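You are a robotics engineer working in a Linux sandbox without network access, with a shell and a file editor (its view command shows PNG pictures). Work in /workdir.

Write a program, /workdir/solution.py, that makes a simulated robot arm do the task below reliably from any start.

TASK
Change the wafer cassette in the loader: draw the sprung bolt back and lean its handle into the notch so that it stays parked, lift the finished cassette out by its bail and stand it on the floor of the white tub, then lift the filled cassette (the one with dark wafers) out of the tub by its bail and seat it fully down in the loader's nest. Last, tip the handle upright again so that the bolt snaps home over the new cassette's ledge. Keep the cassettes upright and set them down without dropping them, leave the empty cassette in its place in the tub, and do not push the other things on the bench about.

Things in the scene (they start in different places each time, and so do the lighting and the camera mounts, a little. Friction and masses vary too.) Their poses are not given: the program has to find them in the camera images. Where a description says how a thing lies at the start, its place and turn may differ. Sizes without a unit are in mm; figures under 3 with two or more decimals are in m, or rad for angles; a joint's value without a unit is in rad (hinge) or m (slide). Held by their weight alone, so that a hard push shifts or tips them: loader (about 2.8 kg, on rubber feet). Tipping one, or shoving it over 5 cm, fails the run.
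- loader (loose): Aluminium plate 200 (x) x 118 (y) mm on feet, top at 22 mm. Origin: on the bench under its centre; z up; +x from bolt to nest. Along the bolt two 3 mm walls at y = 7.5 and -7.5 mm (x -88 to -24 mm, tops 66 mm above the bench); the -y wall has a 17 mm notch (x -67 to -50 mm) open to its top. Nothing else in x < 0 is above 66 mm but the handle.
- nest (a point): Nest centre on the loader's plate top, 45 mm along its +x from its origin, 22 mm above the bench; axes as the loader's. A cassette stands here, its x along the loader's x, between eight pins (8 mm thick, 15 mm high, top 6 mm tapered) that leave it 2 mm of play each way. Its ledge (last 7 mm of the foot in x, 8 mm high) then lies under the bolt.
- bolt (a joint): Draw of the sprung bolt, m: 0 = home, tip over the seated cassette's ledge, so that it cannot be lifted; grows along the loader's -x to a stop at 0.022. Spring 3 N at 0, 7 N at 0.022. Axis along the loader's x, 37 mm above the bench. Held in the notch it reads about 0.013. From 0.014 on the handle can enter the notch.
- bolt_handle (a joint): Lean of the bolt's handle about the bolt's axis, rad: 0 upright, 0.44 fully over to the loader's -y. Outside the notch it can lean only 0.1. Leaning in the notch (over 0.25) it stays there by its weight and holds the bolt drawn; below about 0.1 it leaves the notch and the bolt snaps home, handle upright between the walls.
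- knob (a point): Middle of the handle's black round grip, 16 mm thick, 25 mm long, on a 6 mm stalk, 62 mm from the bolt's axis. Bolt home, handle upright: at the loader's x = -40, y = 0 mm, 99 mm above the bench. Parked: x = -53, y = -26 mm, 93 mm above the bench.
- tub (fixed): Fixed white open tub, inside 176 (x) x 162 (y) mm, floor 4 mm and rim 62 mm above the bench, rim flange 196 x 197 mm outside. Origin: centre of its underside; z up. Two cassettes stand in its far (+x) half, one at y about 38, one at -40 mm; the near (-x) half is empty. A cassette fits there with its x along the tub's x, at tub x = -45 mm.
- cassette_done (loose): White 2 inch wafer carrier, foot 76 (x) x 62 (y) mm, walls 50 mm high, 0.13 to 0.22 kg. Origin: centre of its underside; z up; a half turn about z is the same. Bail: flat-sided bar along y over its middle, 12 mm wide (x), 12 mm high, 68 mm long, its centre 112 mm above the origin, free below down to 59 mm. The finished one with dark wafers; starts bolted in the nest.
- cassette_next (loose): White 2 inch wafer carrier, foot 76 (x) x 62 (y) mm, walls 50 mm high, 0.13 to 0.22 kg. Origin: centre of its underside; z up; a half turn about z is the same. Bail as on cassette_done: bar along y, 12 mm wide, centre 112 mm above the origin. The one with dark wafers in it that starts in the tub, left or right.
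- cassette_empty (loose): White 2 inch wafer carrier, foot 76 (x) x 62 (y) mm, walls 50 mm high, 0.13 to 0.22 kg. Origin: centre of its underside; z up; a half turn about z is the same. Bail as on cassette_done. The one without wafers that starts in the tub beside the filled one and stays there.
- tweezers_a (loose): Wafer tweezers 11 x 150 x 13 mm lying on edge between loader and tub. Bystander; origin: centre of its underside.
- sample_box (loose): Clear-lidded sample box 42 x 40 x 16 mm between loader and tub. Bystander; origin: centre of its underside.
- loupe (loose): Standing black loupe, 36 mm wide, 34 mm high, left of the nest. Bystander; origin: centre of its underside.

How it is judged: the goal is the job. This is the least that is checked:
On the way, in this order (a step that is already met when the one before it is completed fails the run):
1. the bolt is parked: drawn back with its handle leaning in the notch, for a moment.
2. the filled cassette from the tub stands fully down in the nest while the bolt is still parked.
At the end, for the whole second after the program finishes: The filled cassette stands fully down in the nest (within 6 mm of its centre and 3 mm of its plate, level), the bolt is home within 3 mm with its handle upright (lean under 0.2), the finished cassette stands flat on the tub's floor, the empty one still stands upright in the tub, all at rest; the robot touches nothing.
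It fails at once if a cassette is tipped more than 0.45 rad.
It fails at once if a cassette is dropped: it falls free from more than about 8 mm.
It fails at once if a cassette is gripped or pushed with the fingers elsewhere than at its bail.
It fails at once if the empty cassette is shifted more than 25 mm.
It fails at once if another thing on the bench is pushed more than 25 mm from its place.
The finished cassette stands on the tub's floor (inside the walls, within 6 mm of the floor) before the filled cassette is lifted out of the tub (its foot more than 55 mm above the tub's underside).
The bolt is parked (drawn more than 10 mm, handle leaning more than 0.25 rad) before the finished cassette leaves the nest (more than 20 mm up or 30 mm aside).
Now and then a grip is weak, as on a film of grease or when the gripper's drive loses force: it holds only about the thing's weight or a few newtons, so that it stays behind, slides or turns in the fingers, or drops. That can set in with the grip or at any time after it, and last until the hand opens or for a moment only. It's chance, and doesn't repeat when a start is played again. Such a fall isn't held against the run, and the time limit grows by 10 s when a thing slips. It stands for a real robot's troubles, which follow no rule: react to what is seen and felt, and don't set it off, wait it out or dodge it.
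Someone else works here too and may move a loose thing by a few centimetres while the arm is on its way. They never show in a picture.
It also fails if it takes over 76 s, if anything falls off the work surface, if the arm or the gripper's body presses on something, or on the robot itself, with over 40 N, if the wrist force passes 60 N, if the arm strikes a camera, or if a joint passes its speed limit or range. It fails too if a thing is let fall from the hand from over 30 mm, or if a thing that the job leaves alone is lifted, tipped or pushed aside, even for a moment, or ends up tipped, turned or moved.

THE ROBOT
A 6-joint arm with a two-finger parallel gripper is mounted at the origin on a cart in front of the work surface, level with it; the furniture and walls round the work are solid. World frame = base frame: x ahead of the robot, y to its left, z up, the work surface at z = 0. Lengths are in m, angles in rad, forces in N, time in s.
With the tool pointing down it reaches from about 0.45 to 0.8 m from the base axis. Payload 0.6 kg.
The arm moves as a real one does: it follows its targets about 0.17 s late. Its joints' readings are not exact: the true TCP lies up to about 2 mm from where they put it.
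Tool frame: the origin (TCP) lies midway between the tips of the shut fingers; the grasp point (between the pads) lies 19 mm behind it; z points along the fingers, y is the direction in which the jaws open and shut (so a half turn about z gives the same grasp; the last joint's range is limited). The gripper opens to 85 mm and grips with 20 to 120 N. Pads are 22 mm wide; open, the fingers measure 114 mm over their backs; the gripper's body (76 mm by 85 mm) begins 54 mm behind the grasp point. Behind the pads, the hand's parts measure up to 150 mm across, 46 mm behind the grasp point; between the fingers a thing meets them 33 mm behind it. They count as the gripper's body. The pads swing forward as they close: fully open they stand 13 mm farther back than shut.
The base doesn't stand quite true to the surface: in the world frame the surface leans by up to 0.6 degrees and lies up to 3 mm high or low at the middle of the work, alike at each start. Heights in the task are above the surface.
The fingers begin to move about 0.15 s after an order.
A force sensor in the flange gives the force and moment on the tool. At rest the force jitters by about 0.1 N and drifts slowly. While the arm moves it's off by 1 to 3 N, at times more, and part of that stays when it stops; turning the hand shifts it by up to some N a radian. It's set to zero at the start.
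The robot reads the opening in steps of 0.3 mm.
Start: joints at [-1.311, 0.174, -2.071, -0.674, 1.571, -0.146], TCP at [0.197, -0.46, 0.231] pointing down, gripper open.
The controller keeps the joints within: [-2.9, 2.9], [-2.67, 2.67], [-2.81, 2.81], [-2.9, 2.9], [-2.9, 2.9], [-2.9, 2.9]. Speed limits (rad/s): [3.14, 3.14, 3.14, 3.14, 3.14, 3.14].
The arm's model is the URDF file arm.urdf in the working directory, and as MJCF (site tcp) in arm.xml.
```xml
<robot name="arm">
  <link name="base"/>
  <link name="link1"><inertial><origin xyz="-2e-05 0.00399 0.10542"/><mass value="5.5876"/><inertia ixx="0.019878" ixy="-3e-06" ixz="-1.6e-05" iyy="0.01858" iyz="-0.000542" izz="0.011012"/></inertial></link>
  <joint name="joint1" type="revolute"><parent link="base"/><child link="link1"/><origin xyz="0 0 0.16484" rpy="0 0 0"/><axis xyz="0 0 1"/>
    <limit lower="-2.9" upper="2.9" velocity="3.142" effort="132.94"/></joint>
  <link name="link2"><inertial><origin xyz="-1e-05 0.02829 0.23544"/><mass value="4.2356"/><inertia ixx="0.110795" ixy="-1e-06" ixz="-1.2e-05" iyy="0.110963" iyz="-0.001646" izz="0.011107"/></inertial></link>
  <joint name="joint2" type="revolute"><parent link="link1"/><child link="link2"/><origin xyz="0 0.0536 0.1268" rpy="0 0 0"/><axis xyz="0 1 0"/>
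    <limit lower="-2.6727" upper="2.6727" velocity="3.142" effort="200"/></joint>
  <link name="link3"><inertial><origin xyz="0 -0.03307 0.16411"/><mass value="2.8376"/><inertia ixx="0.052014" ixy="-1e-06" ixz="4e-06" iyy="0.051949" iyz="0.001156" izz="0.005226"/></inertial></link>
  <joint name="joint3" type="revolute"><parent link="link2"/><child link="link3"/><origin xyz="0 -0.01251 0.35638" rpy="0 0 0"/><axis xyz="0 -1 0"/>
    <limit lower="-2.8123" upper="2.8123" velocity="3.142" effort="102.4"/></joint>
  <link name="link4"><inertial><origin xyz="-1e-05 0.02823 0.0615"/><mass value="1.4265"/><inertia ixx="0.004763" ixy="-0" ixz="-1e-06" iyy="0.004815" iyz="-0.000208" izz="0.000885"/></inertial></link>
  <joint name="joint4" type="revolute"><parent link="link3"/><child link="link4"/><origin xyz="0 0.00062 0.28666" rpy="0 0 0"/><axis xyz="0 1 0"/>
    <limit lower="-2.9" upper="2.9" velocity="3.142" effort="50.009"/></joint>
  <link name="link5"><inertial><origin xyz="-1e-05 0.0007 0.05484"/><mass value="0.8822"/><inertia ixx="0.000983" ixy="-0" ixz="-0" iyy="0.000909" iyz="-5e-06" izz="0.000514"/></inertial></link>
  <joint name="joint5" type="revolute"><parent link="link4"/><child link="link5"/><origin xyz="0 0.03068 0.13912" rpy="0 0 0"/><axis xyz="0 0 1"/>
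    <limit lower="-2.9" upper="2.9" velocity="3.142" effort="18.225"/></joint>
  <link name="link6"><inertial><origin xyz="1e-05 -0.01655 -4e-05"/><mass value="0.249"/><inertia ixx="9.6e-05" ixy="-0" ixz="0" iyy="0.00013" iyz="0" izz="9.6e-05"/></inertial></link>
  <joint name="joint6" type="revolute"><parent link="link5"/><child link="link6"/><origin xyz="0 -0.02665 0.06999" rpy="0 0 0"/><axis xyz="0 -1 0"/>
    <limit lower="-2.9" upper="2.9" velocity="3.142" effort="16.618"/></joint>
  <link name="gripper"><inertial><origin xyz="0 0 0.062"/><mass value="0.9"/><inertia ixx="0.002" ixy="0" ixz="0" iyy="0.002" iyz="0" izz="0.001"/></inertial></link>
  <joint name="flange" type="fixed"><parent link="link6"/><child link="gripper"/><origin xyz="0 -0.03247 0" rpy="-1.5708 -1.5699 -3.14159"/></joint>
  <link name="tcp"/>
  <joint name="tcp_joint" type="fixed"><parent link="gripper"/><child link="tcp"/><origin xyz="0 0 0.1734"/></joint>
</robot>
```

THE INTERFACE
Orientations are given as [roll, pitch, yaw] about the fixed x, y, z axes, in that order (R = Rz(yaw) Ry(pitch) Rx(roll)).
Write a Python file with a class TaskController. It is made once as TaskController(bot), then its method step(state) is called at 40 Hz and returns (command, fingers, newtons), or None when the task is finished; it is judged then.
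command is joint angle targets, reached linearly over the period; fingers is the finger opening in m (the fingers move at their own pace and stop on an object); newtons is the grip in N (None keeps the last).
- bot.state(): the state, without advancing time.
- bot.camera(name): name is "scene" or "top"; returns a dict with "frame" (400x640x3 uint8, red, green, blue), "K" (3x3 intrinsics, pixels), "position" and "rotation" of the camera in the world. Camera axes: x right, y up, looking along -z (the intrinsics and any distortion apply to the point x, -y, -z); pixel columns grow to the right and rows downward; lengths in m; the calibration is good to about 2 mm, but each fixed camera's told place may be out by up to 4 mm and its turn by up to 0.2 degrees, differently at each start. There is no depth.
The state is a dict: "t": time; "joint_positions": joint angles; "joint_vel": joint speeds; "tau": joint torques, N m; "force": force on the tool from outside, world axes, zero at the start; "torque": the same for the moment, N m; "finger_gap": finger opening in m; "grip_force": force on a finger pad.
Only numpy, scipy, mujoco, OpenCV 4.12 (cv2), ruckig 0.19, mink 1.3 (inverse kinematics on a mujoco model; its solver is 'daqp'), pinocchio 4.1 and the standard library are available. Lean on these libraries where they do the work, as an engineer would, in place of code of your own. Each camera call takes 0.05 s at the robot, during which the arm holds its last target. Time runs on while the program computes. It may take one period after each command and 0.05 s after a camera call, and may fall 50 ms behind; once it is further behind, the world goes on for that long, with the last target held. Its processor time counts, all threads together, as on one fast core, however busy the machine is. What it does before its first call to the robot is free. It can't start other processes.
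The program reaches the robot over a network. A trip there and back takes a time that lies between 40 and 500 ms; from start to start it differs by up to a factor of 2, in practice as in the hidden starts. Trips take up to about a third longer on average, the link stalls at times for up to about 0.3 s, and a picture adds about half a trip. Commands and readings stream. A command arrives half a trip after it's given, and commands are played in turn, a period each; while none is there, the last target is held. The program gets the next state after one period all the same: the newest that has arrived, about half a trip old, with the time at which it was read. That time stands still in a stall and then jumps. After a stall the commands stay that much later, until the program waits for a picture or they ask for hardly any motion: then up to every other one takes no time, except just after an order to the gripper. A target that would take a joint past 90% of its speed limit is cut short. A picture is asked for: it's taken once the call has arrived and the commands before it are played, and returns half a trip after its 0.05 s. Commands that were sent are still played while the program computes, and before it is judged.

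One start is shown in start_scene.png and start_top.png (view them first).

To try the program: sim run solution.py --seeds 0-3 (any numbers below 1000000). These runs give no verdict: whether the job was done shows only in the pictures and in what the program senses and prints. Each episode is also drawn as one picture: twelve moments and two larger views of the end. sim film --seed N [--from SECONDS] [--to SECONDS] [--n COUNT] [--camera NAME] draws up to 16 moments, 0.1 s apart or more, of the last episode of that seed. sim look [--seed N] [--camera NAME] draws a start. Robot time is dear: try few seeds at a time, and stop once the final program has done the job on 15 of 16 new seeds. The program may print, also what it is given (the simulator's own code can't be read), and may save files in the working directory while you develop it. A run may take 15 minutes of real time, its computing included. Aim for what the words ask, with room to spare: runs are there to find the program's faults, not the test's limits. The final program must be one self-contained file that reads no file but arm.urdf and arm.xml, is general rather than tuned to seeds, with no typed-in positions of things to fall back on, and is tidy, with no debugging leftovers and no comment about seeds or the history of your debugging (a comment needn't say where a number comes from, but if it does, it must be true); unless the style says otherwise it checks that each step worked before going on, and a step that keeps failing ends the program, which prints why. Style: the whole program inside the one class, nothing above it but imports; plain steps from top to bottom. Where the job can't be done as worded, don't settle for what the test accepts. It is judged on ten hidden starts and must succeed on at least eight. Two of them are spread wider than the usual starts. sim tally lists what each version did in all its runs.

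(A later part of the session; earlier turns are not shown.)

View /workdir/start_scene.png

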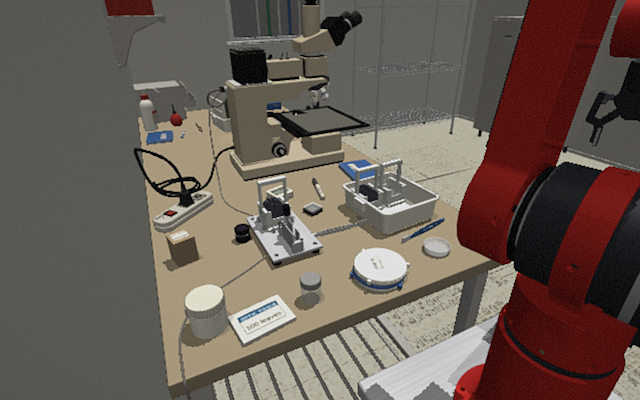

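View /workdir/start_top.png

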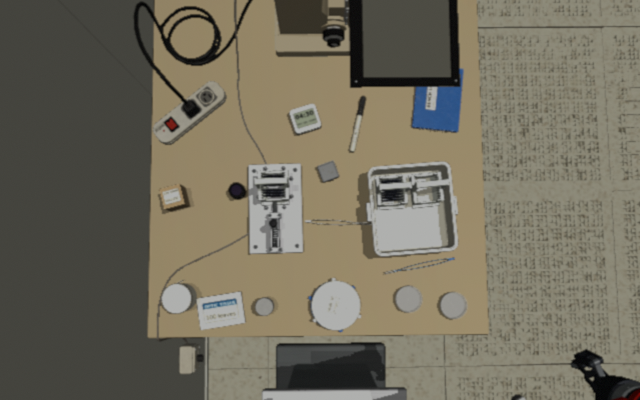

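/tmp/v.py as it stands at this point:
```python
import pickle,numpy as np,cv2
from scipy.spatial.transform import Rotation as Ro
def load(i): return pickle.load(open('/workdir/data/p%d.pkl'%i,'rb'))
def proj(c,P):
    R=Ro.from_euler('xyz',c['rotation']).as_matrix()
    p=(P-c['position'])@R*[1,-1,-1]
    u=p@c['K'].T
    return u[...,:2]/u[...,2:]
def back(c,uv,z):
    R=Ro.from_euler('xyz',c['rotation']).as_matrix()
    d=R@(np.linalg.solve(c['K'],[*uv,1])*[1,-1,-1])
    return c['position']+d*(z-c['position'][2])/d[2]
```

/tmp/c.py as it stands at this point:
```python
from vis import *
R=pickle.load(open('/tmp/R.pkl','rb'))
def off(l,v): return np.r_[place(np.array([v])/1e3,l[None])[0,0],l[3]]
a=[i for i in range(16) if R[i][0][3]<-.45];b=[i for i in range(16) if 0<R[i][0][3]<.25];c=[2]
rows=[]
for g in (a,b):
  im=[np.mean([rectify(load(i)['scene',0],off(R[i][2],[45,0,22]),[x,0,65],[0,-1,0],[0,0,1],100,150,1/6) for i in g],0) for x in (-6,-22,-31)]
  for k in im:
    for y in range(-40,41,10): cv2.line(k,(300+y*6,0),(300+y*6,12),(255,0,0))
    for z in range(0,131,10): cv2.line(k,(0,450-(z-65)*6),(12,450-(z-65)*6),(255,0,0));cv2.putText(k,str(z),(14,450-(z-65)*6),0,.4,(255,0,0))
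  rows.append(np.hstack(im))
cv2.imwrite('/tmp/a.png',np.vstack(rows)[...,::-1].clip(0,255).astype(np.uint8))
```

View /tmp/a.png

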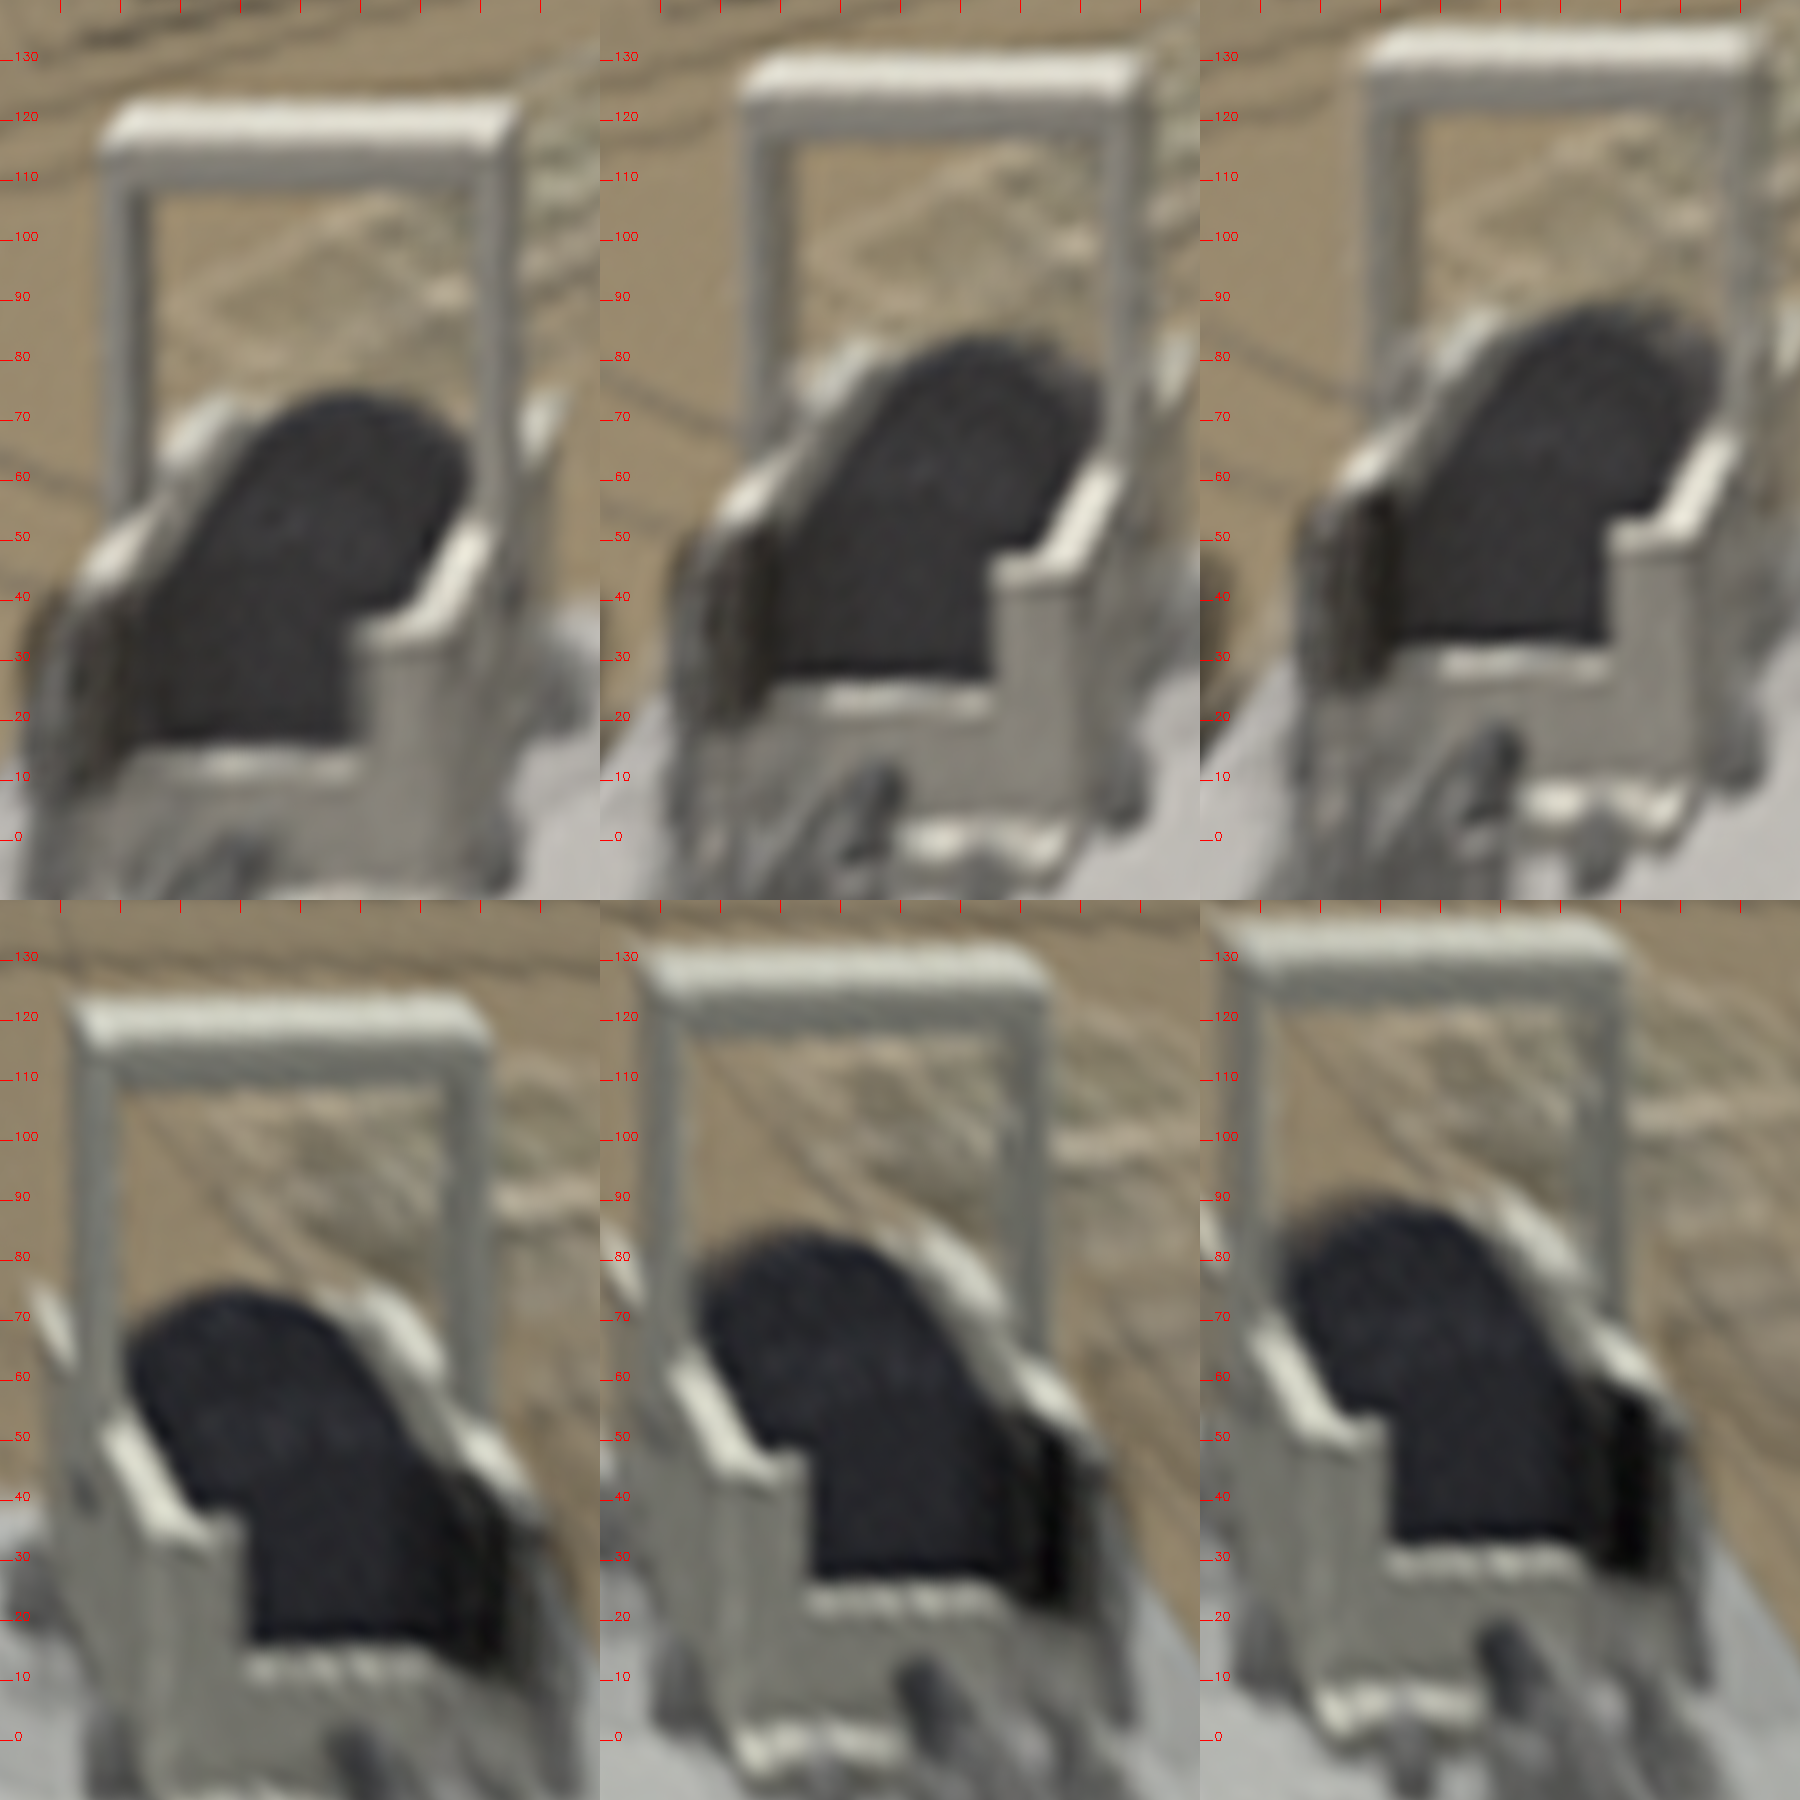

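```bash
cd /workdir; cat > /tmp/vis2.py <<'E'
import sys;sys.path.insert(0,'/tmp')
from v import *
import time
from scipy.ndimage import maximum_filter
class V:
    @staticmethod
    def edges(corners,pitch,trim=0.,closed=True,channel=0):
        corners=np.array(corners,float);rows=[]
        for a,b in list(zip(corners,np.roll(corners,-1,0)))[:None if closed else -1]:
            L=np.linalg.norm(b-a);n=max(1,round((L-2*trim)/pitch));t=(b-a)/L
            for s in trim+(np.arange(n)+.5)/n*(L-2*trim): rows.append([*(a+s*t)/1e3,*t,channel])
        return np.array(rows)
    @staticmethod
    def rect(x0,x1,y0,y1,z): return [(x0,y0,z),(x1,y0,z),(x1,y1,z),(x0,y1,z)]
    def __init__(s):
        E,R=s.edges,s.rect
        s.PL=E(R(-100,100,-59,59,22),5,2)
        s.TUB=np.vstack([E(R(-98,98,-91,91,62),7,18),E(R(-91,91,-84,84,62)[::-1],14,12)])
        frame=[E(R(-5,5,-33,33,117.5),2.5)]+[E(R(x,x+24,y,y+5.5,50),3) for x in(-31,7) for y in(-31,25.5)]
        s.EMPTY=np.vstack(frame)
        arc=[(22,25.4*np.cos(a),33.6+25.4*np.sin(a)) for a in np.linspace(.8,np.pi-.8,9)]
        s.FULL=np.vstack(frame+[E(arc,2.5,closed=False),E([(-29.5,18,49),(-29.5,18,31),(-29.5,-18,31),(-29.5,-18,49)],2.5,closed=False)])
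    def view(s,c):
        f=c['frame'].astype(np.float32)
        g=cv2.GaussianBlur(f[...,2],(0,0),0.6)
        G=np.dstack([cv2.Scharr(g,-1,1,0),cv2.Scharr(g,-1,0,1)])/32
        G/=(np.linalg.norm(G,axis=2,keepdims=True)+12)
        W=np.stack([cv2.dilate(np.maximum(G@np.float32([np.cos(a),np.sin(a)]),0),np.ones((3,3))) for a in np.arange(12)*np.pi/6])
        A=c['K']@np.diag([1,-1,-1])@Ro.from_euler('xyz',c['rotation']).as_matrix().T
        return dict(A=A,pos=np.array(c['position']),G=G,W=W,c=c)
    def score(s,v,M,places,yaws,rough):
        out=[]
        base=((places-v['pos'])@v['A'].T).astype(np.float32)
        for yaw in yaws:
            B=(v['A']@Ro.from_euler('z',yaw).as_matrix()).T
            p=(M[:,:3]@B).astype(np.float32);d=M[:,3:6]@B
            m=p+base.mean(0);t=d[:,:2]*m[:,2:]-m[:,:2]*d[:,2:]
            n=np.c_[t[:,1],-t[:,0]]/np.linalg.norm(t,axis=1,keepdims=True)
            w=1/(base[:,2:]+p[:,2]);u=(base[:,:1]+p[:,0])*w;r=(base[:,1:2]+p[:,1])*w
            if rough:
                k=np.round(np.arctan2(n[:,1],n[:,0])*6/np.pi).astype(int)%12
                out.append(cv2.remap(v['W'].reshape(-1,640),u,r.clip(0,399)+np.float32(400*k),cv2.INTER_NEAREST).mean(1))
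            else:
                g=cv2.remap(v['G'],u,r,cv2.INTER_LINEAR)
                out.append(g.reshape(len(g),-1)@np.float32(n).ravel()/len(n))
        return np.array(out)
    def grid(s,views,M,c,span,step,rough):
        ax=[c[i]+step[i]*np.arange(-np.ceil(span[i]/step[i]),np.ceil(span[i]/step[i])+1) for i in range(4)]
        pl=np.stack(np.meshgrid(*ax[:3],indexing='ij'),-1)
        S=np.mean([s.score(v,M,pl.reshape(-1,3),ax[3],rough) for v in views],0).T.reshape(*pl.shape[:3],-1)
        return S,ax
    def fit(s,views,M,c,span,K=4):
        span=np.array(span);size=np.linalg.norm(M[:,:2],axis=1).max()
        step=np.array([.005,.005,.004,min(.005/size*1.3,.12)])
        S,ax=s.grid(views,M[::2],c,span,step,True)
        cand=[]
        for k in range(K):
            i=np.unravel_index(S.argmax(),S.shape);cand.append(np.array([a[j] for a,j in zip(ax,i)]))
            S[tuple(slice(max(j-1,0),j+2) for j in i)]=-1
        for k in range(4):
            step=step/2;res=[]
            for c in cand:
                S,ax=s.grid(views,M,c,(span>0)*step*1.99,step,False)
                i=np.unravel_index(S.argmax(),S.shape);res.append((S.max(),np.array([a[j] for a,j in zip(ax,i)])))
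            best=max(res,key=lambda r:r[0]);cand=[best[1]]
        return best[1],best[0]
def at(l,v):
    return np.r_[l[:3]+Ro.from_euler('z',l[3]).apply(v),l[3]]
def rel(l,p): return np.r_[Ro.from_euler('z',-l[3]).apply(p[:3]-l[:3]),p[3]-l[3]]
def draw(im,c,M,pose,k,o):
    P=Ro.from_euler('z',pose[3]).apply(M[:,:3])+pose[:3]
    for u in (proj(c,P)-o+.5)*k-.5: cv2.circle(im,tuple(u.round().astype(int).tolist()),1,(0,0,255),-1)
if __name__=='__main__':
  np.set_printoptions(suppress=True,linewidth=200,precision=1,floatmode='fixed',sign=' ')
  s=V();ims=[];RR=[]
  for i in range(16):
    d=load(i);t0=time.time();T=s.view(d['top',0]);S=s.view(d['scene',0]);t1=time.time()
    l,sl=s.fit([T],s.PL,[.56,0,0,0],[.16,.36,0,1.3]);t,st=s.fit([T],s.TUB,[.56,0,0,0],[.16,.36,0,.7]);t2_=time.time()
    l2,sl2=s.fit([S],s.PL,l,[.02,.02,0,.03]);t2,st2=s.fit([S],s.TUB,t,[.02,.02,0,.03])
    print(i,'%.2f %.2f %.2f|'%(t1-t0,t2_-t1,time.time()-t2_),'%.2f %.2f %.2f %.2f'%(sl,sl2,st,st2),(l2-l)*1e3,(t2-t)*1e3)
    row=[]
    for v,L,Tb in((T,l,t),(S,l2,t2)):
        o=np.round(proj(v['c'],(L[:3]+Tb[:3])/2+[0,0,.05])-[135,65]).astype(int)
        im=cv2.resize(v['c']['frame'][o[1]:o[1]+130,o[0]:o[0]+270,::-1],None,fx=3.5,fy=3.5,interpolation=cv2.INTER_CUBIC)
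        M=s.FULL if v is S else s.EMPTY
        c,sc=s.fit([v],M,at(L,[.045,0,.022]),[.008,.008,0,.05]);draw(im,v['c'],M,c,3.5,o)
        st='   %s %.2f'%(rel(L,c)*1e3,sc)
        for y in(.038,-.04):
            r=[s.fit([v],MM,at(Tb,[.043,y,.004]),[.015,.015,0,.1])+(MM,) for MM in (s.EMPTY,s.FULL)]
            k=int(r[1][1]>r[0][1]-.03 and v is S);c=r[k][0];draw(im,v['c'],r[k][2],c,3.5,o)
            st+='  %s %.2f %.2f'%(rel(Tb,c)*1e3,r[0][1],r[1][1])
        print(st);row.append(im)
    ims.append(np.hstack(row))
  cv2.imwrite('/tmp/a.png',np.vstack(ims[:4]))
E
cd /tmp; python vis2.py
```

View /tmp/a.png

```text
0 0.04 0.26 0.01| 0.75 0.61 0.63 0.46 [-11.6  -0.9   0.0   3.6] [-7.5 -0.6  0.0 10.1]
   [ 44.2   0.5  22.0 -15.0] 0.43  [46.1 37.6  4.0 -7.5] 0.41 0.37  [ 46.3 -38.9   4.0 -30.0] 0.54 0.50
   [ 44.6   0.5  22.0 -22.5] 0.34  [ 46.4  35.3   4.0 -22.5] 0.48 0.36  [ 45.4 -41.0   4.0 -45.0] 0.42 0.28
1 0.03 0.26 0.01| 0.70 0.57 0.57 0.47 [-4.1  5.9  0.0 -3.6] [  5.3   2.2   0.0 -10.1]
   [ 44.5   0.7  22.0   7.5] 0.51  [ 43.7  39.1   4.0  45.0] 0.50 0.51  [ 44.0 -38.5   4.0 -30.0] 0.48 0.45
   [ 45.7   0.5  22.0  22.5] 0.37  [ 43.7  39.4   4.0  60.0] 0.48 0.33  [ 45.2 -39.8   4.0   0.0] 0.43 0.30
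2 0.02 0.26 0.01| 0.60 0.47 0.61 0.49 [-3.8 -2.8  0.0  7.1] [ 0.6 -1.3  0.0  0.0]
   [ 44.4   0.8  22.0   7.5] 0.52  [ 43.2  40.8   4.0   7.5] 0.52 0.46  [ 42.9 -39.1   4.0 -37.5] 0.46 0.37
   [ 40.7   0.0  22.0  30.0] 0.42  [42.4 38.3  4.0 -7.5] 0.42 0.30  [ 42.4 -41.3   4.0  -7.5] 0.37 0.25
3 0.03 0.23 0.01| 0.67 0.50 0.61 0.44 [-15.9   5.6   0.0  -3.6] [-9.7  8.4  0.0  0.0]
   [ 43.5   1.0  22.0   7.5] 0.55  [ 48.0  37.6   4.0 -15.0] 0.53 0.47  [ 46.5 -40.8   4.0   0.0] 0.58 0.55
   [42.8 -0.6 22.0 60.0] 0.42  [ 45.3  35.3   4.0   7.5] 0.46 0.39  [ 45.3 -42.4   4.0 -15.0] 0.38 0.28
4 0.02 0.21 0.01| 0.67 0.43 0.62 0.41 [-6.9  4.1  0.0  7.1] [ 2.5  2.5  0.0  3.4]
   [ 45.4   0.9  22.0 -15.0] 0.52  [ 46.9  37.8   4.0 -30.0] 0.50 0.47  [ 47.6 -40.7   4.0  15.0] 0.56 0.51
   [ 49.8   0.3  22.0 -52.5] 0.32  [ 45.7  37.3   4.0 -60.0] 0.34 0.27  [ 47.6 -42.6   4.0 -45.0] 0.29 0.20
5 0.02 0.20 0.01| 0.70 0.60 0.61 0.37 [-6.6 -2.2  0.0 -3.6] [ 2.2 -3.8  0.0 -0.0]
   [ 44.5   0.4  22.0 -22.5] 0.49  [ 44.4  38.7   4.0 -22.5] 0.49 0.40  [ 44.7 -37.5   4.0 -37.5] 0.60 0.53
   [44.2  0.8 22.0 -7.5] 0.43  [ 44.7  36.7   4.0 -30.0] 0.50 0.35  [ 45.7 -41.1   4.0 -22.5] 0.45 0.30
6 0.02 0.22 0.01| 0.68 0.57 0.61 0.43 [-4.4  1.6  0.0  7.1] [ 0.0 -1.6  0.0  6.8]
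   [44.3 -0.0 22.0  0.0] 0.50  [ 44.0  40.0   4.0  37.5] 0.56 0.47  [ 41.9 -37.5   4.0  30.0] 0.46 0.32
   [ 45.4  -0.1  22.0 -30.0] 0.35  [ 45.6  38.4   4.0  45.0] 0.37 0.24  [ 43.6 -41.7   4.0  45.0] 0.38 0.25
7 0.02 0.20 0.01| 0.73 0.62 0.59 0.38 [-7.2  0.9  0.0 -3.6] [-0.3 -2.5  0.0 -6.8]
   [ 44.4   0.7  22.0  45.0] 0.46  [44.6 39.9  4.0 -7.5] 0.51 0.48  [ 44.9 -40.3   4.0 -30.0] 0.50 0.45
   [ 45.3  -1.0  22.0 120.0] 0.37  [ 44.9  38.9   4.0  15.0] 0.44 0.29  [ 46.7 -42.5   4.0 -37.5] 0.41 0.27
8 0.02 0.19 0.01| 0.67 0.54 0.62 0.46 [-1.6  0.3  0.0  3.6] [  0.9  -2.5   0.0 -10.1]
   [ 45.4   0.6  22.0   7.5] 0.58  [ 43.3  38.1   4.0 -15.0] 0.53 0.47  [ 46.4 -39.6   4.0  30.0] 0.53 0.45
   [ 42.5   0.0  22.0 -22.5] 0.38  [ 43.5  38.7   4.0  15.0] 0.39 0.23  [ 48.9 -40.6   4.0  15.0] 0.40 0.26
9 0.02 0.25 0.01| 0.68 0.59 0.56 0.52 [-1.2  3.1  0.0  3.6] [ 6.6  0.9  0.0  3.4]
   [44.4 -0.1 22.0 22.5] 0.38  [ 48.0  38.4   4.0  30.0] 0.34 0.33  [ 43.2 -39.6   4.0  22.5] 0.47 0.42
   [ 44.9   0.6  22.0   0.0] 0.33  [ 46.1  38.3   4.0  45.0] 0.42 0.29  [ 43.2 -39.6   4.0   7.5] 0.39 0.26
10 0.02 0.25 0.01| 0.63 0.58 0.57 0.54 [-8.1 -3.1  0.0  7.1] [-4.7 -3.4  0.0 -6.8]
   [ 44.1   0.1  22.0  22.5] 0.47  [ 44.4  40.0   4.0  37.5] 0.51 0.49  [ 44.6 -40.2   4.0  30.0] 0.50 0.46
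   [42.7 -0.5 22.0 37.5] 0.43  [ 44.4  39.7   4.0  37.5] 0.53 0.36  [ 43.4 -41.2   4.0  45.0] 0.51 0.35
11 0.02 0.24 0.01| 0.70 0.58 0.62 0.50 [-4.4  6.9  0.0  3.6] [-0.9  8.4  0.0 16.9]
   [ 44.3   0.2  22.0  30.0] 0.49  [ 42.7  39.7   4.0 -30.0] 0.46 0.40  [ 46.1 -40.7   4.0  45.0] 0.61 0.52
   [41.5 -0.1 22.0 15.0] 0.47  [ 41.6  37.4   4.0 -37.5] 0.49 0.34  [ 43.9 -43.1   4.0  37.5] 0.49 0.34
12 0.02 0.23 0.01| 0.68 0.58 0.58 0.46 [-10.0  -2.8   0.0  10.7] [ -4.7  -4.1   0.0 -13.5]
   [ 44.6   0.1  22.0  22.5] 0.48  [ 45.9  40.7   4.0 -45.0] 0.46 0.44  [ 45.9 -37.6   4.0   0.0] 0.47 0.42
   [ 42.5   1.0  22.0 -60.0] 0.36  [ 44.9  40.1   4.0 -52.5] 0.41 0.28  [ 45.8 -40.1   4.0  22.5] 0.39 0.31
13 0.02 0.23 0.01| 0.69 0.56 0.62 0.44 [-12.8   0.0   0.0  10.7] [-4.7 -3.1  0.0 13.5]
   [ 44.1   0.2  22.0   0.0] 0.45  [ 43.3  39.2   4.0   0.0] 0.58 0.50  [ 43.6 -39.4   4.0  37.5] 0.46 0.33
   [ 44.6   0.1  22.0 -15.0] 0.39  [ 43.6  37.7   4.0   0.0] 0.46 0.32  [ 44.8 -42.6   4.0  22.5] 0.41 0.28
14 0.02 0.22 0.01| 0.65 0.61 0.59 0.49 [-2.5 -4.1  0.0  3.6] [ 4.4 -8.8  0.0 -3.4]
   [ 44.2   0.4  22.0  22.5] 0.52  [ 41.6  37.0   4.0   7.5] 0.54 0.49  [ 46.7 -39.4   4.0 -30.0] 0.50 0.44
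   [ 47.2   0.2  22.0  15.0] 0.46  [ 44.0  37.9   4.0   7.5] 0.53 0.36  [ 49.1 -40.1   4.0 -30.0] 0.47 0.32
15 0.02 0.18 0.01| 0.65 0.53 0.59 0.37 [-3.1  2.5  0.0 -3.6] [ 2.2 -2.8  0.0 13.5]
   [44.4  0.6 22.0 -7.5] 0.50  [ 43.2  37.6   4.0 -45.0] 0.48 0.30  [ 46.1 -40.6   4.0  22.5] 0.54 0.44
   [45.3 -0.9 22.0 -7.5] 0.37  [ 43.6  37.8   4.0 -52.5] 0.37 0.21  [ 46.1 -42.6   4.0  15.0] 0.39 0.29
```

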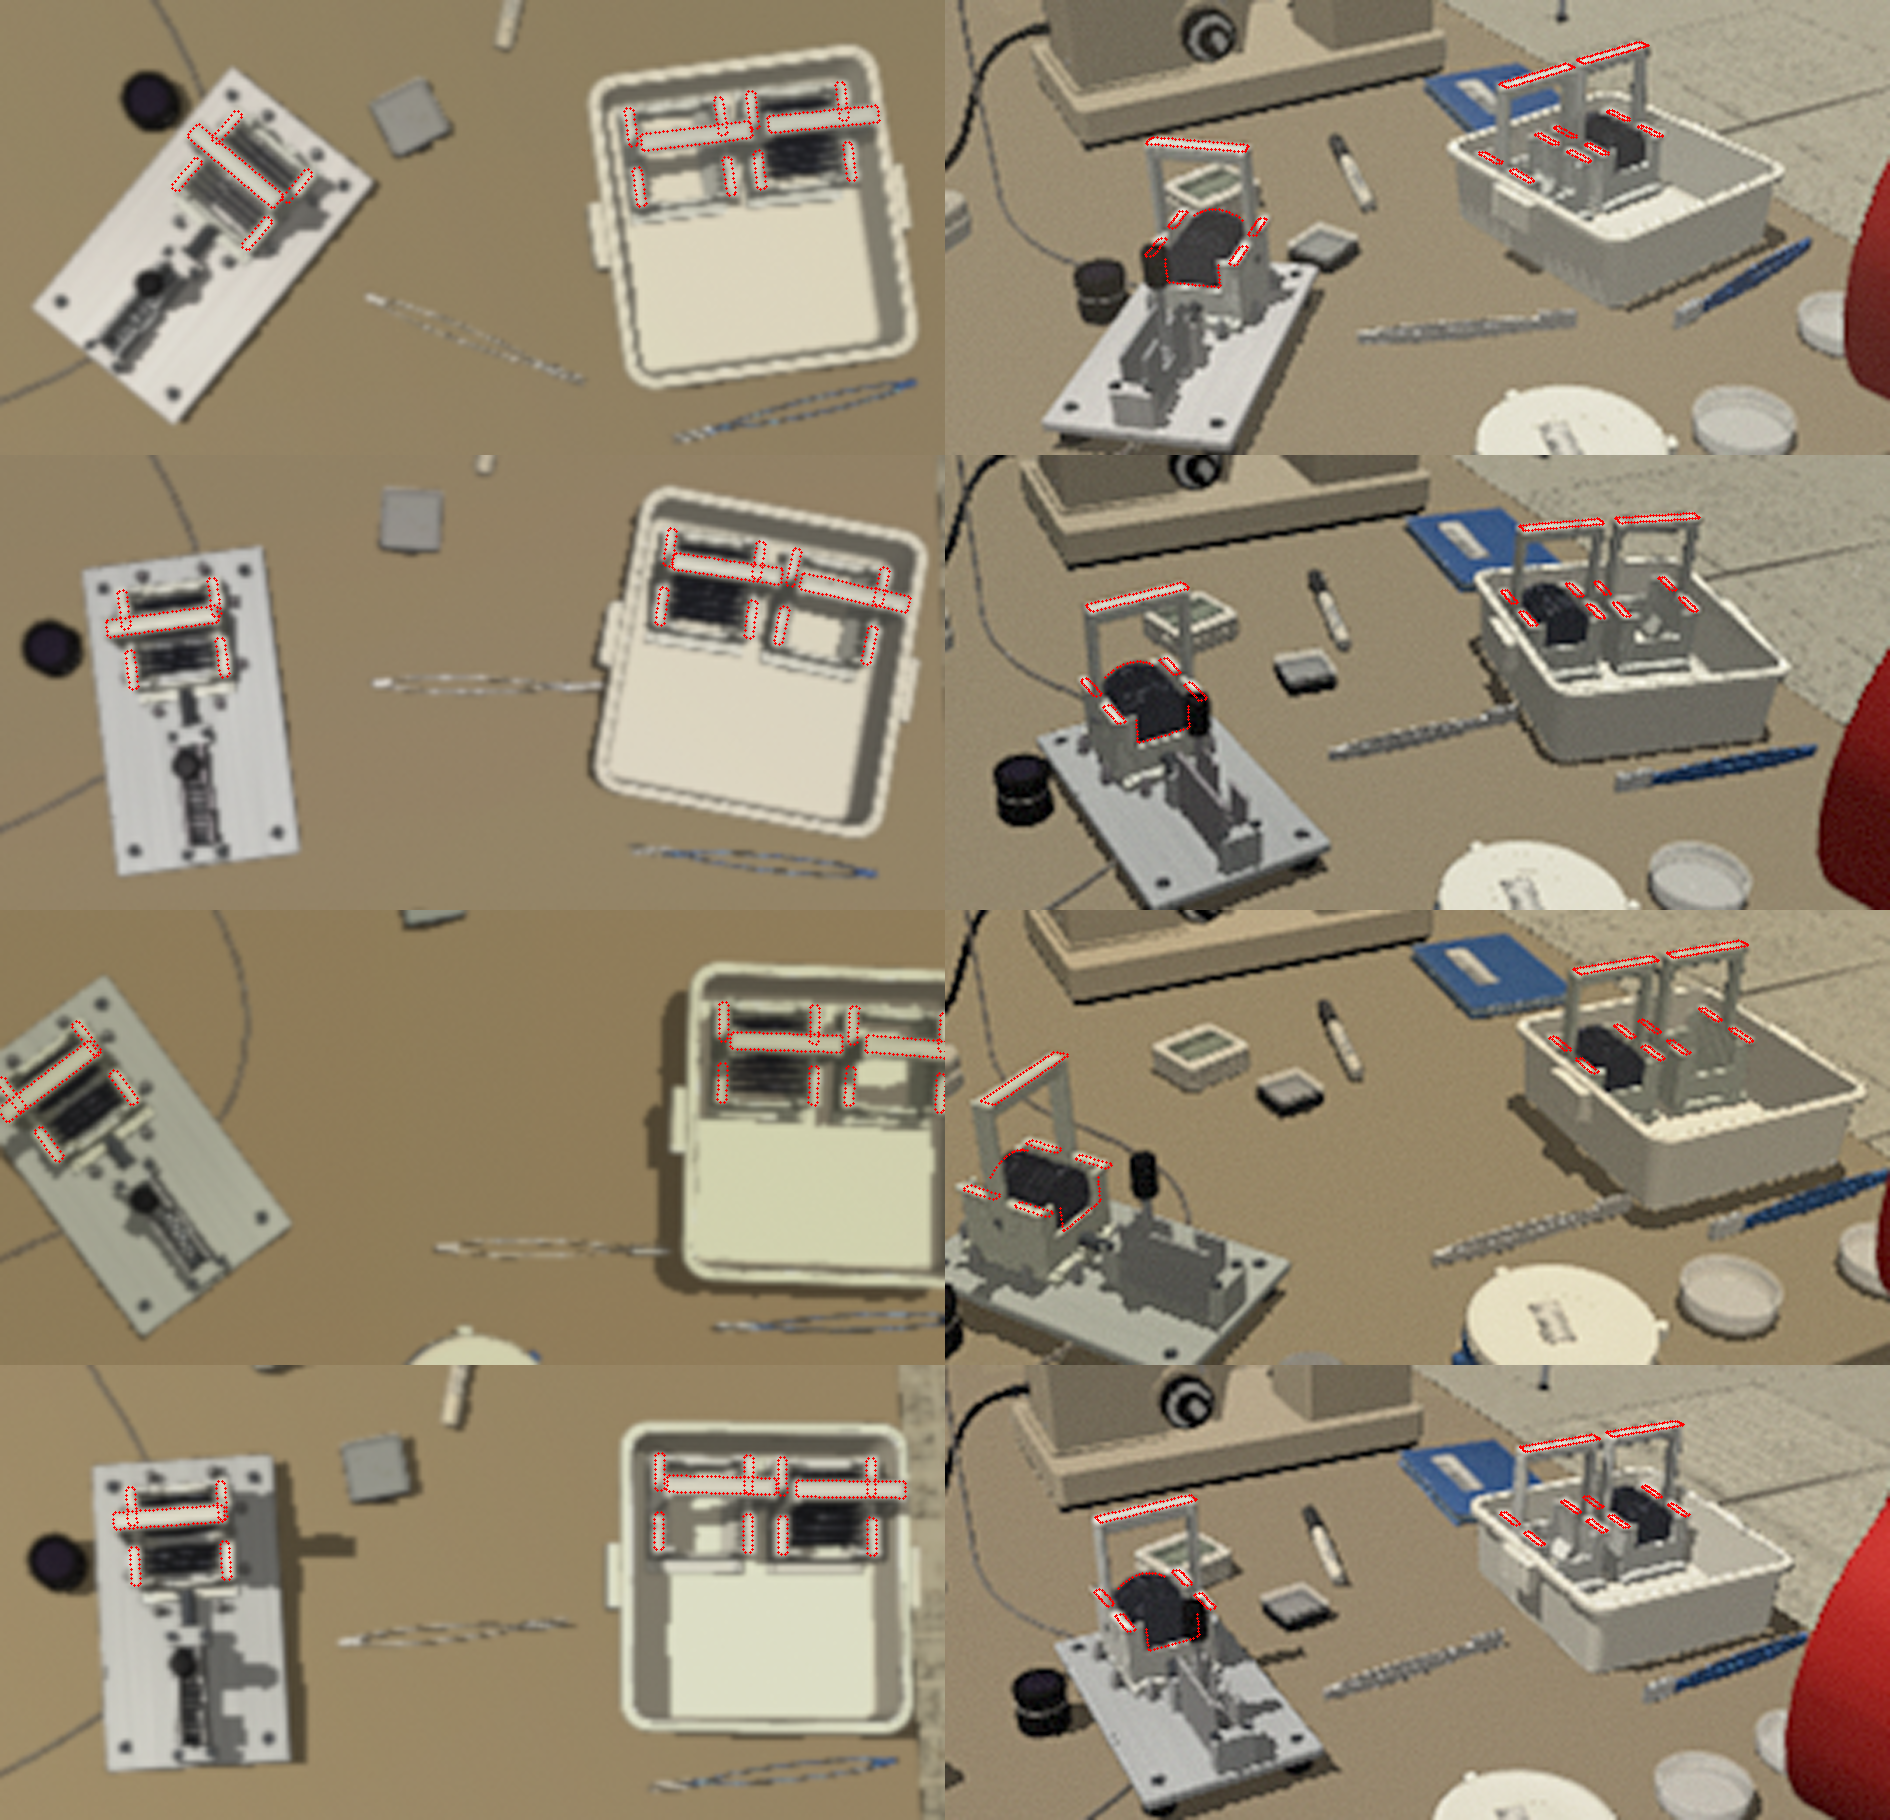

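```bash
cd /tmp; cat > t3.py <<'E'
from vis2 import *
np.set_printoptions(suppress=True,linewidth=200,precision=2)
s=V();E,R=s.edges,s.rect
arc=lambda x,r=25.4:E([(x,r*np.cos(a),33.6+r*np.sin(a)) for a in np.linspace(.8,np.pi-.8,9)][::-1],2.5,closed=False)
win=E([(-29.5,18,49),(-29.5,18,31),(-29.5,-18,31),(-29.5,-18,49)][::-1],2.5,closed=False)
Ms={'empty':s.EMPTY,'win':np.r_[s.EMPTY,win],'arc18':np.r_[s.EMPTY,win,arc(18)],'arc22':np.r_[s.EMPTY,win,arc(22)],'arc25':np.r_[s.EMPTY,win,arc(25)]}
res={k:[] for k in Ms};D=[]
for i in range(16):
    d=load(i);T=s.view(d['top',0]);S=s.view(d['scene',0])
    l,sl=s.fit([T],s.PL,[.56,0,0,0],[.16,.36,0,1.3]);t,st=s.fit([T],s.TUB,[.56,0,0,0],[.16,.36,0,.7])
    l2,sl2=s.fit([S],s.PL,l,[.02,.02,0,.03]);t2,st2=s.fit([S],s.TUB,t,[.02,.02,0,.03])
    D.append(np.r_[l2-l,t2-t]*1e3)
    c0=s.fit([T],s.EMPTY,at(l,[.045,0,.022]),[.008,.008,0,.05])[0]
    cs=[s.fit([T],s.EMPTY,at(t,[.043,y,.004]),[.015,.015,0,.1])[0] for y in(.038,-.04)]
    dark=[]
    for c in cs:
        c2=at(t2,rel(t,c)[:3]);P=Ro.from_euler('z',c2[3]).apply([(x,y,.056) for x in(-.018,-.009,0,.009) for y in(-.008,0,.008)])+c2[:3]
        u=proj(S['c'],P).round().astype(int);dark.append(np.median(S['c']['frame'][u[:,1],u[:,0]].mean(1)))
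    print(dark);n=cs[np.argmin(dark)]
    for k,M in Ms.items():
        a,sa=s.fit([S],M,at(l2,[.045,0,.022]),[.008,.008,0,.05]);b,sb=s.fit([S],M,at(t2,rel(t,n)[:3]),[.015,.015,0,.1])
        res[k].append(np.r_[(rel(l2,a)-rel(l,c0))[[0,1,3]]*1e3,sa,(rel(t2,b)-rel(t,n))[[0,1,3]]*1e3,sb])
for k in res: print(k,np.mean(res[k],0),np.std(res[k],0))
print(np.mean(D,0),np.std(D,0))
E
python t3.py
```

```text
[np.float64(120.83333333333334), np.float64(55.333333333333336)]
[np.float64(45.66666666666667), np.float64(104.0)]
[np.float64(44.16666666666667), np.float64(108.0)]
[np.float64(135.16666666666666), np.float64(40.666666666666664)]
[np.float64(131.16666666666666), np.float64(41.16666666666667)]
[np.float64(89.5), np.float64(47.0)]
[np.float64(66.0), np.float64(130.33333333333334)]
[np.float64(37.83333333333333), np.float64(103.66666666666666)]
[np.float64(150.33333333333331), np.float64(68.83333333333334)]
[np.float64(147.83333333333331), np.float64(52.166666666666664)]
[np.float64(40.33333333333333), np.float64(109.5)]
[np.float64(104.66666666666666), np.float64(39.66666666666667)]
[np.float64(58.333333333333336), np.float64(114.33333333333334)]
[np.float64(39.0), np.float64(104.83333333333334)]
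[np.float64(39.5), np.float64(110.33333333333333)]
[np.float64(110.5), np.float64(68.5)]
empty [ 0.67 -0.27 -8.91  0.52  0.1  -1.32 -6.56  0.43] [ 1.6   0.58 18.22  0.05  1.21  1.18 19.1   0.06]
win [ 0.84 -0.3  -9.38  0.52  0.3  -1.22 -1.41  0.46] [ 1.42  0.57 17.89  0.04  1.11  1.16 14.82  0.05]
arc18 [ 0.64 -0.26 -7.97  0.42  0.23 -1.09 -0.47  0.37] [ 1.42  0.6  16.45  0.04  1.02  1.11 15.11  0.05]
arc22 [ 0.92 -0.3  -9.38  0.42  0.39 -1.04  1.41  0.38] [ 1.45  0.55 18.47  0.04  1.09  1.05 15.05  0.05]
arc25 [ 1.14 -0.31 -8.91  0.43  0.59 -1.13  4.22  0.38] [ 1.5   0.56 18.6   0.04  1.13  1.15 15.23  0.05]
[-6.5   0.94  0.    3.12 -0.49 -0.74  0.    1.06] [4.12 3.39 0.   5.02 4.48 4.32 0.   9.  ]
```

```bash
cd /workdir; cat > solution.py <<'E'
import itertools

import cv2
import mink
import mujoco
import numpy as np
import ruckig
from scipy.spatial.transform import Rotation


class TaskController:
    """Changes the wafer cassette in the loader.

    A pose is (x, y, z, yaw) in the world. The hand always points down and its yaw is the
    direction in which the jaws close. Steps are generators that yield once per control
    period; a step that goes wrong raises RuntimeError and is tried again.
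    """

    PERIOD = 0.025
    OPEN = 0.040            # finger opening round the knob or a bail
    GRIP = 40.0
    BAIL = 0.093            # TCP above the foot of a cassette gripped by its bail
    TRAVEL_Z = 0.170        # empty fingertips clear every bail
    CARRY_Z = 0.235         # a carried cassette clears every bail
    NEST = (0.045, 0.0, 0.022)
    TUB_FLOOR = 0.004
    KNOB_X = -0.040
    KNOB_RADIUS = 0.008
    PARKED_DRAW = 0.013
    FULL_DRAW = 0.018       # midway between the notch's edge and the bolt's stop

    def __init__(self, bot):
        self.bot = bot
        self.make_outlines()
        model = mujoco.MjModel.from_xml_path("arm.xml")
        self.planned = mink.Configuration(model)
        self.measured = mink.Configuration(model)
        self.tcp_task = mink.FrameTask("tcp", "site", position_cost=1.0, orientation_cost=1.0)
        self.jaw_turn = np.pi / 2
        self.fingers = self.OPEN
        self.holding = False
        self.forces = []
        self.force_zero = np.zeros(3)
        self.sense(bot.state())
        self.planned.update(self.state["joint_positions"])
        self.steps = self.run()

    def step(self, state):
        self.sense(state)
        try:
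            next(self.steps)
        except StopIteration:
            return None
        return self.solve_joints(), self.fingers, self.GRIP

    # ------------------------------------------------------------------ the job

    def run(self):
        try:
            yield from self.attempt("find the loader, the tub and the cassettes", self.survey)
            yield from self.swing_in()
            yield from self.attempt("park the bolt", self.park_bolt)
            yield from self.attempt("stand the finished cassette in the tub", self.unload)
            yield from self.attempt("seat the filled cassette in the nest", self.load)
            yield from self.attempt("send the bolt home", self.close_bolt)
            print("Cassette changed.")
        except RuntimeError as error:
            print(f"Stopped: {error}")

    def attempt(self, aim, action, tries=4):
        for _ in range(tries):
            try:
                yield from action()
                return
            except RuntimeError as error:
                print(f"{self.state['t']:.1f} s, trying to {aim}: {error}")
            yield from self.withdraw()
        raise RuntimeError(f"could not {aim} in {tries} tries")

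    def survey(self):
        """Find everything from above, then tie the scene camera to what was found."""
        self.halt()
        top, scene = self.look("top"), self.look("scene")
        reach = (0.58, 0.0, 0.0, 0.0)
        loader = self.find("loader", top, self.plate_edges, reach, (0.2, 0.4, 0, 1.4), 0.45)
        tub = self.find("tub", top, self.rim_edges, reach, (0.2, 0.4, 0, 0.75), 0.4)
        loader_aside = self.find("loader", scene, self.plate_edges, loader, (0.025, 0.025, 0, 0), 0.25)
        tub_aside = self.find("tub", scene, self.rim_edges, tub, (0.025, 0.025, 0, 0), 0.25)

        # Across its line of sight the scene camera is as good as the top one: split the difference.
        across = np.cross(loader[:3] - scene["position"], (0, 0, 1))
        across = np.append(across / np.linalg.norm(across), 0)
        shift = across * (across @ (loader_aside - loader)) / 2
        self.loader, self.tub = loader + shift, tub + shift
        self.loader_bias = self.loader - loader_aside
        self.tub_bias = self.tub - tub_aside

        pair = [self.find("cassette", top, self.frame_edges, self.at(tub, 0.04, y, self.TUB_FLOOR),
                          (0.02, 0.015, 0, 0.15), 0.2) for y in (0.038, -0.04)]
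        shades = [self.wafer_shade(scene, pose + tub_aside - tub) for pose in pair]
        if min(shades) > 0.8 * max(shades):
            raise RuntimeError("cannot tell the filled cassette from the empty one")
        self.filled, self.empty = (pair[i] + shift for i in np.argsort(shades))
        self.finished = None
        yield

    def swing_in(self):
        """Go round the base to the bench, on the half turn of the hand that suits the last joint."""
        twists = [pose[3] - np.arctan2(pose[1], pose[0]) for pose in (self.loader, self.tub)]
        self.jaw_turn = np.pi / 2 if sum(twists) < 0.4 else -np.pi / 2
        self.sense(self.state)
        self.halt()
        goal = self.above(self.at(self.loader, self.KNOB_X), self.TRAVEL_Z)
        via = (self.command + goal) / 2
        via[:2] *= 0.55 / np.linalg.norm(via[:2])
        via[2] = self.command[2]
        yield from self.move(via, 0.5, blend=0.15)

    def park_bolt(self):
        """One pad draws the knob back and drags it into the notch, so it can never push hard sideways."""
        yield from self.touch_knob(0.0, 0.0, 0.0)
        yield from self.move(self.knob_hand(self.FULL_DRAW), 0.03, limit=16)
        yield from self.settle()
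        yield from self.move(self.knob_hand(self.FULL_DRAW, -0.031, -0.006), 0.04, limit=18)
        yield from self.move(self.knob_hand(0.004, -0.028, -0.006), 0.03, limit=18)
        yield from self.settle()
        if self.spring_force() > 2.0:
            yield from self.move(self.knob_hand(-0.008, -0.01), 0.03, limit=18)
            raise RuntimeError("the handle did not stay in the notch")
        yield from self.move(self.above(self.command, self.TRAVEL_Z), 0.25, blend=0.015)

    def unload(self):
        yield from self.pick_finished()

    # PLACEHOLDER
E
echo
```

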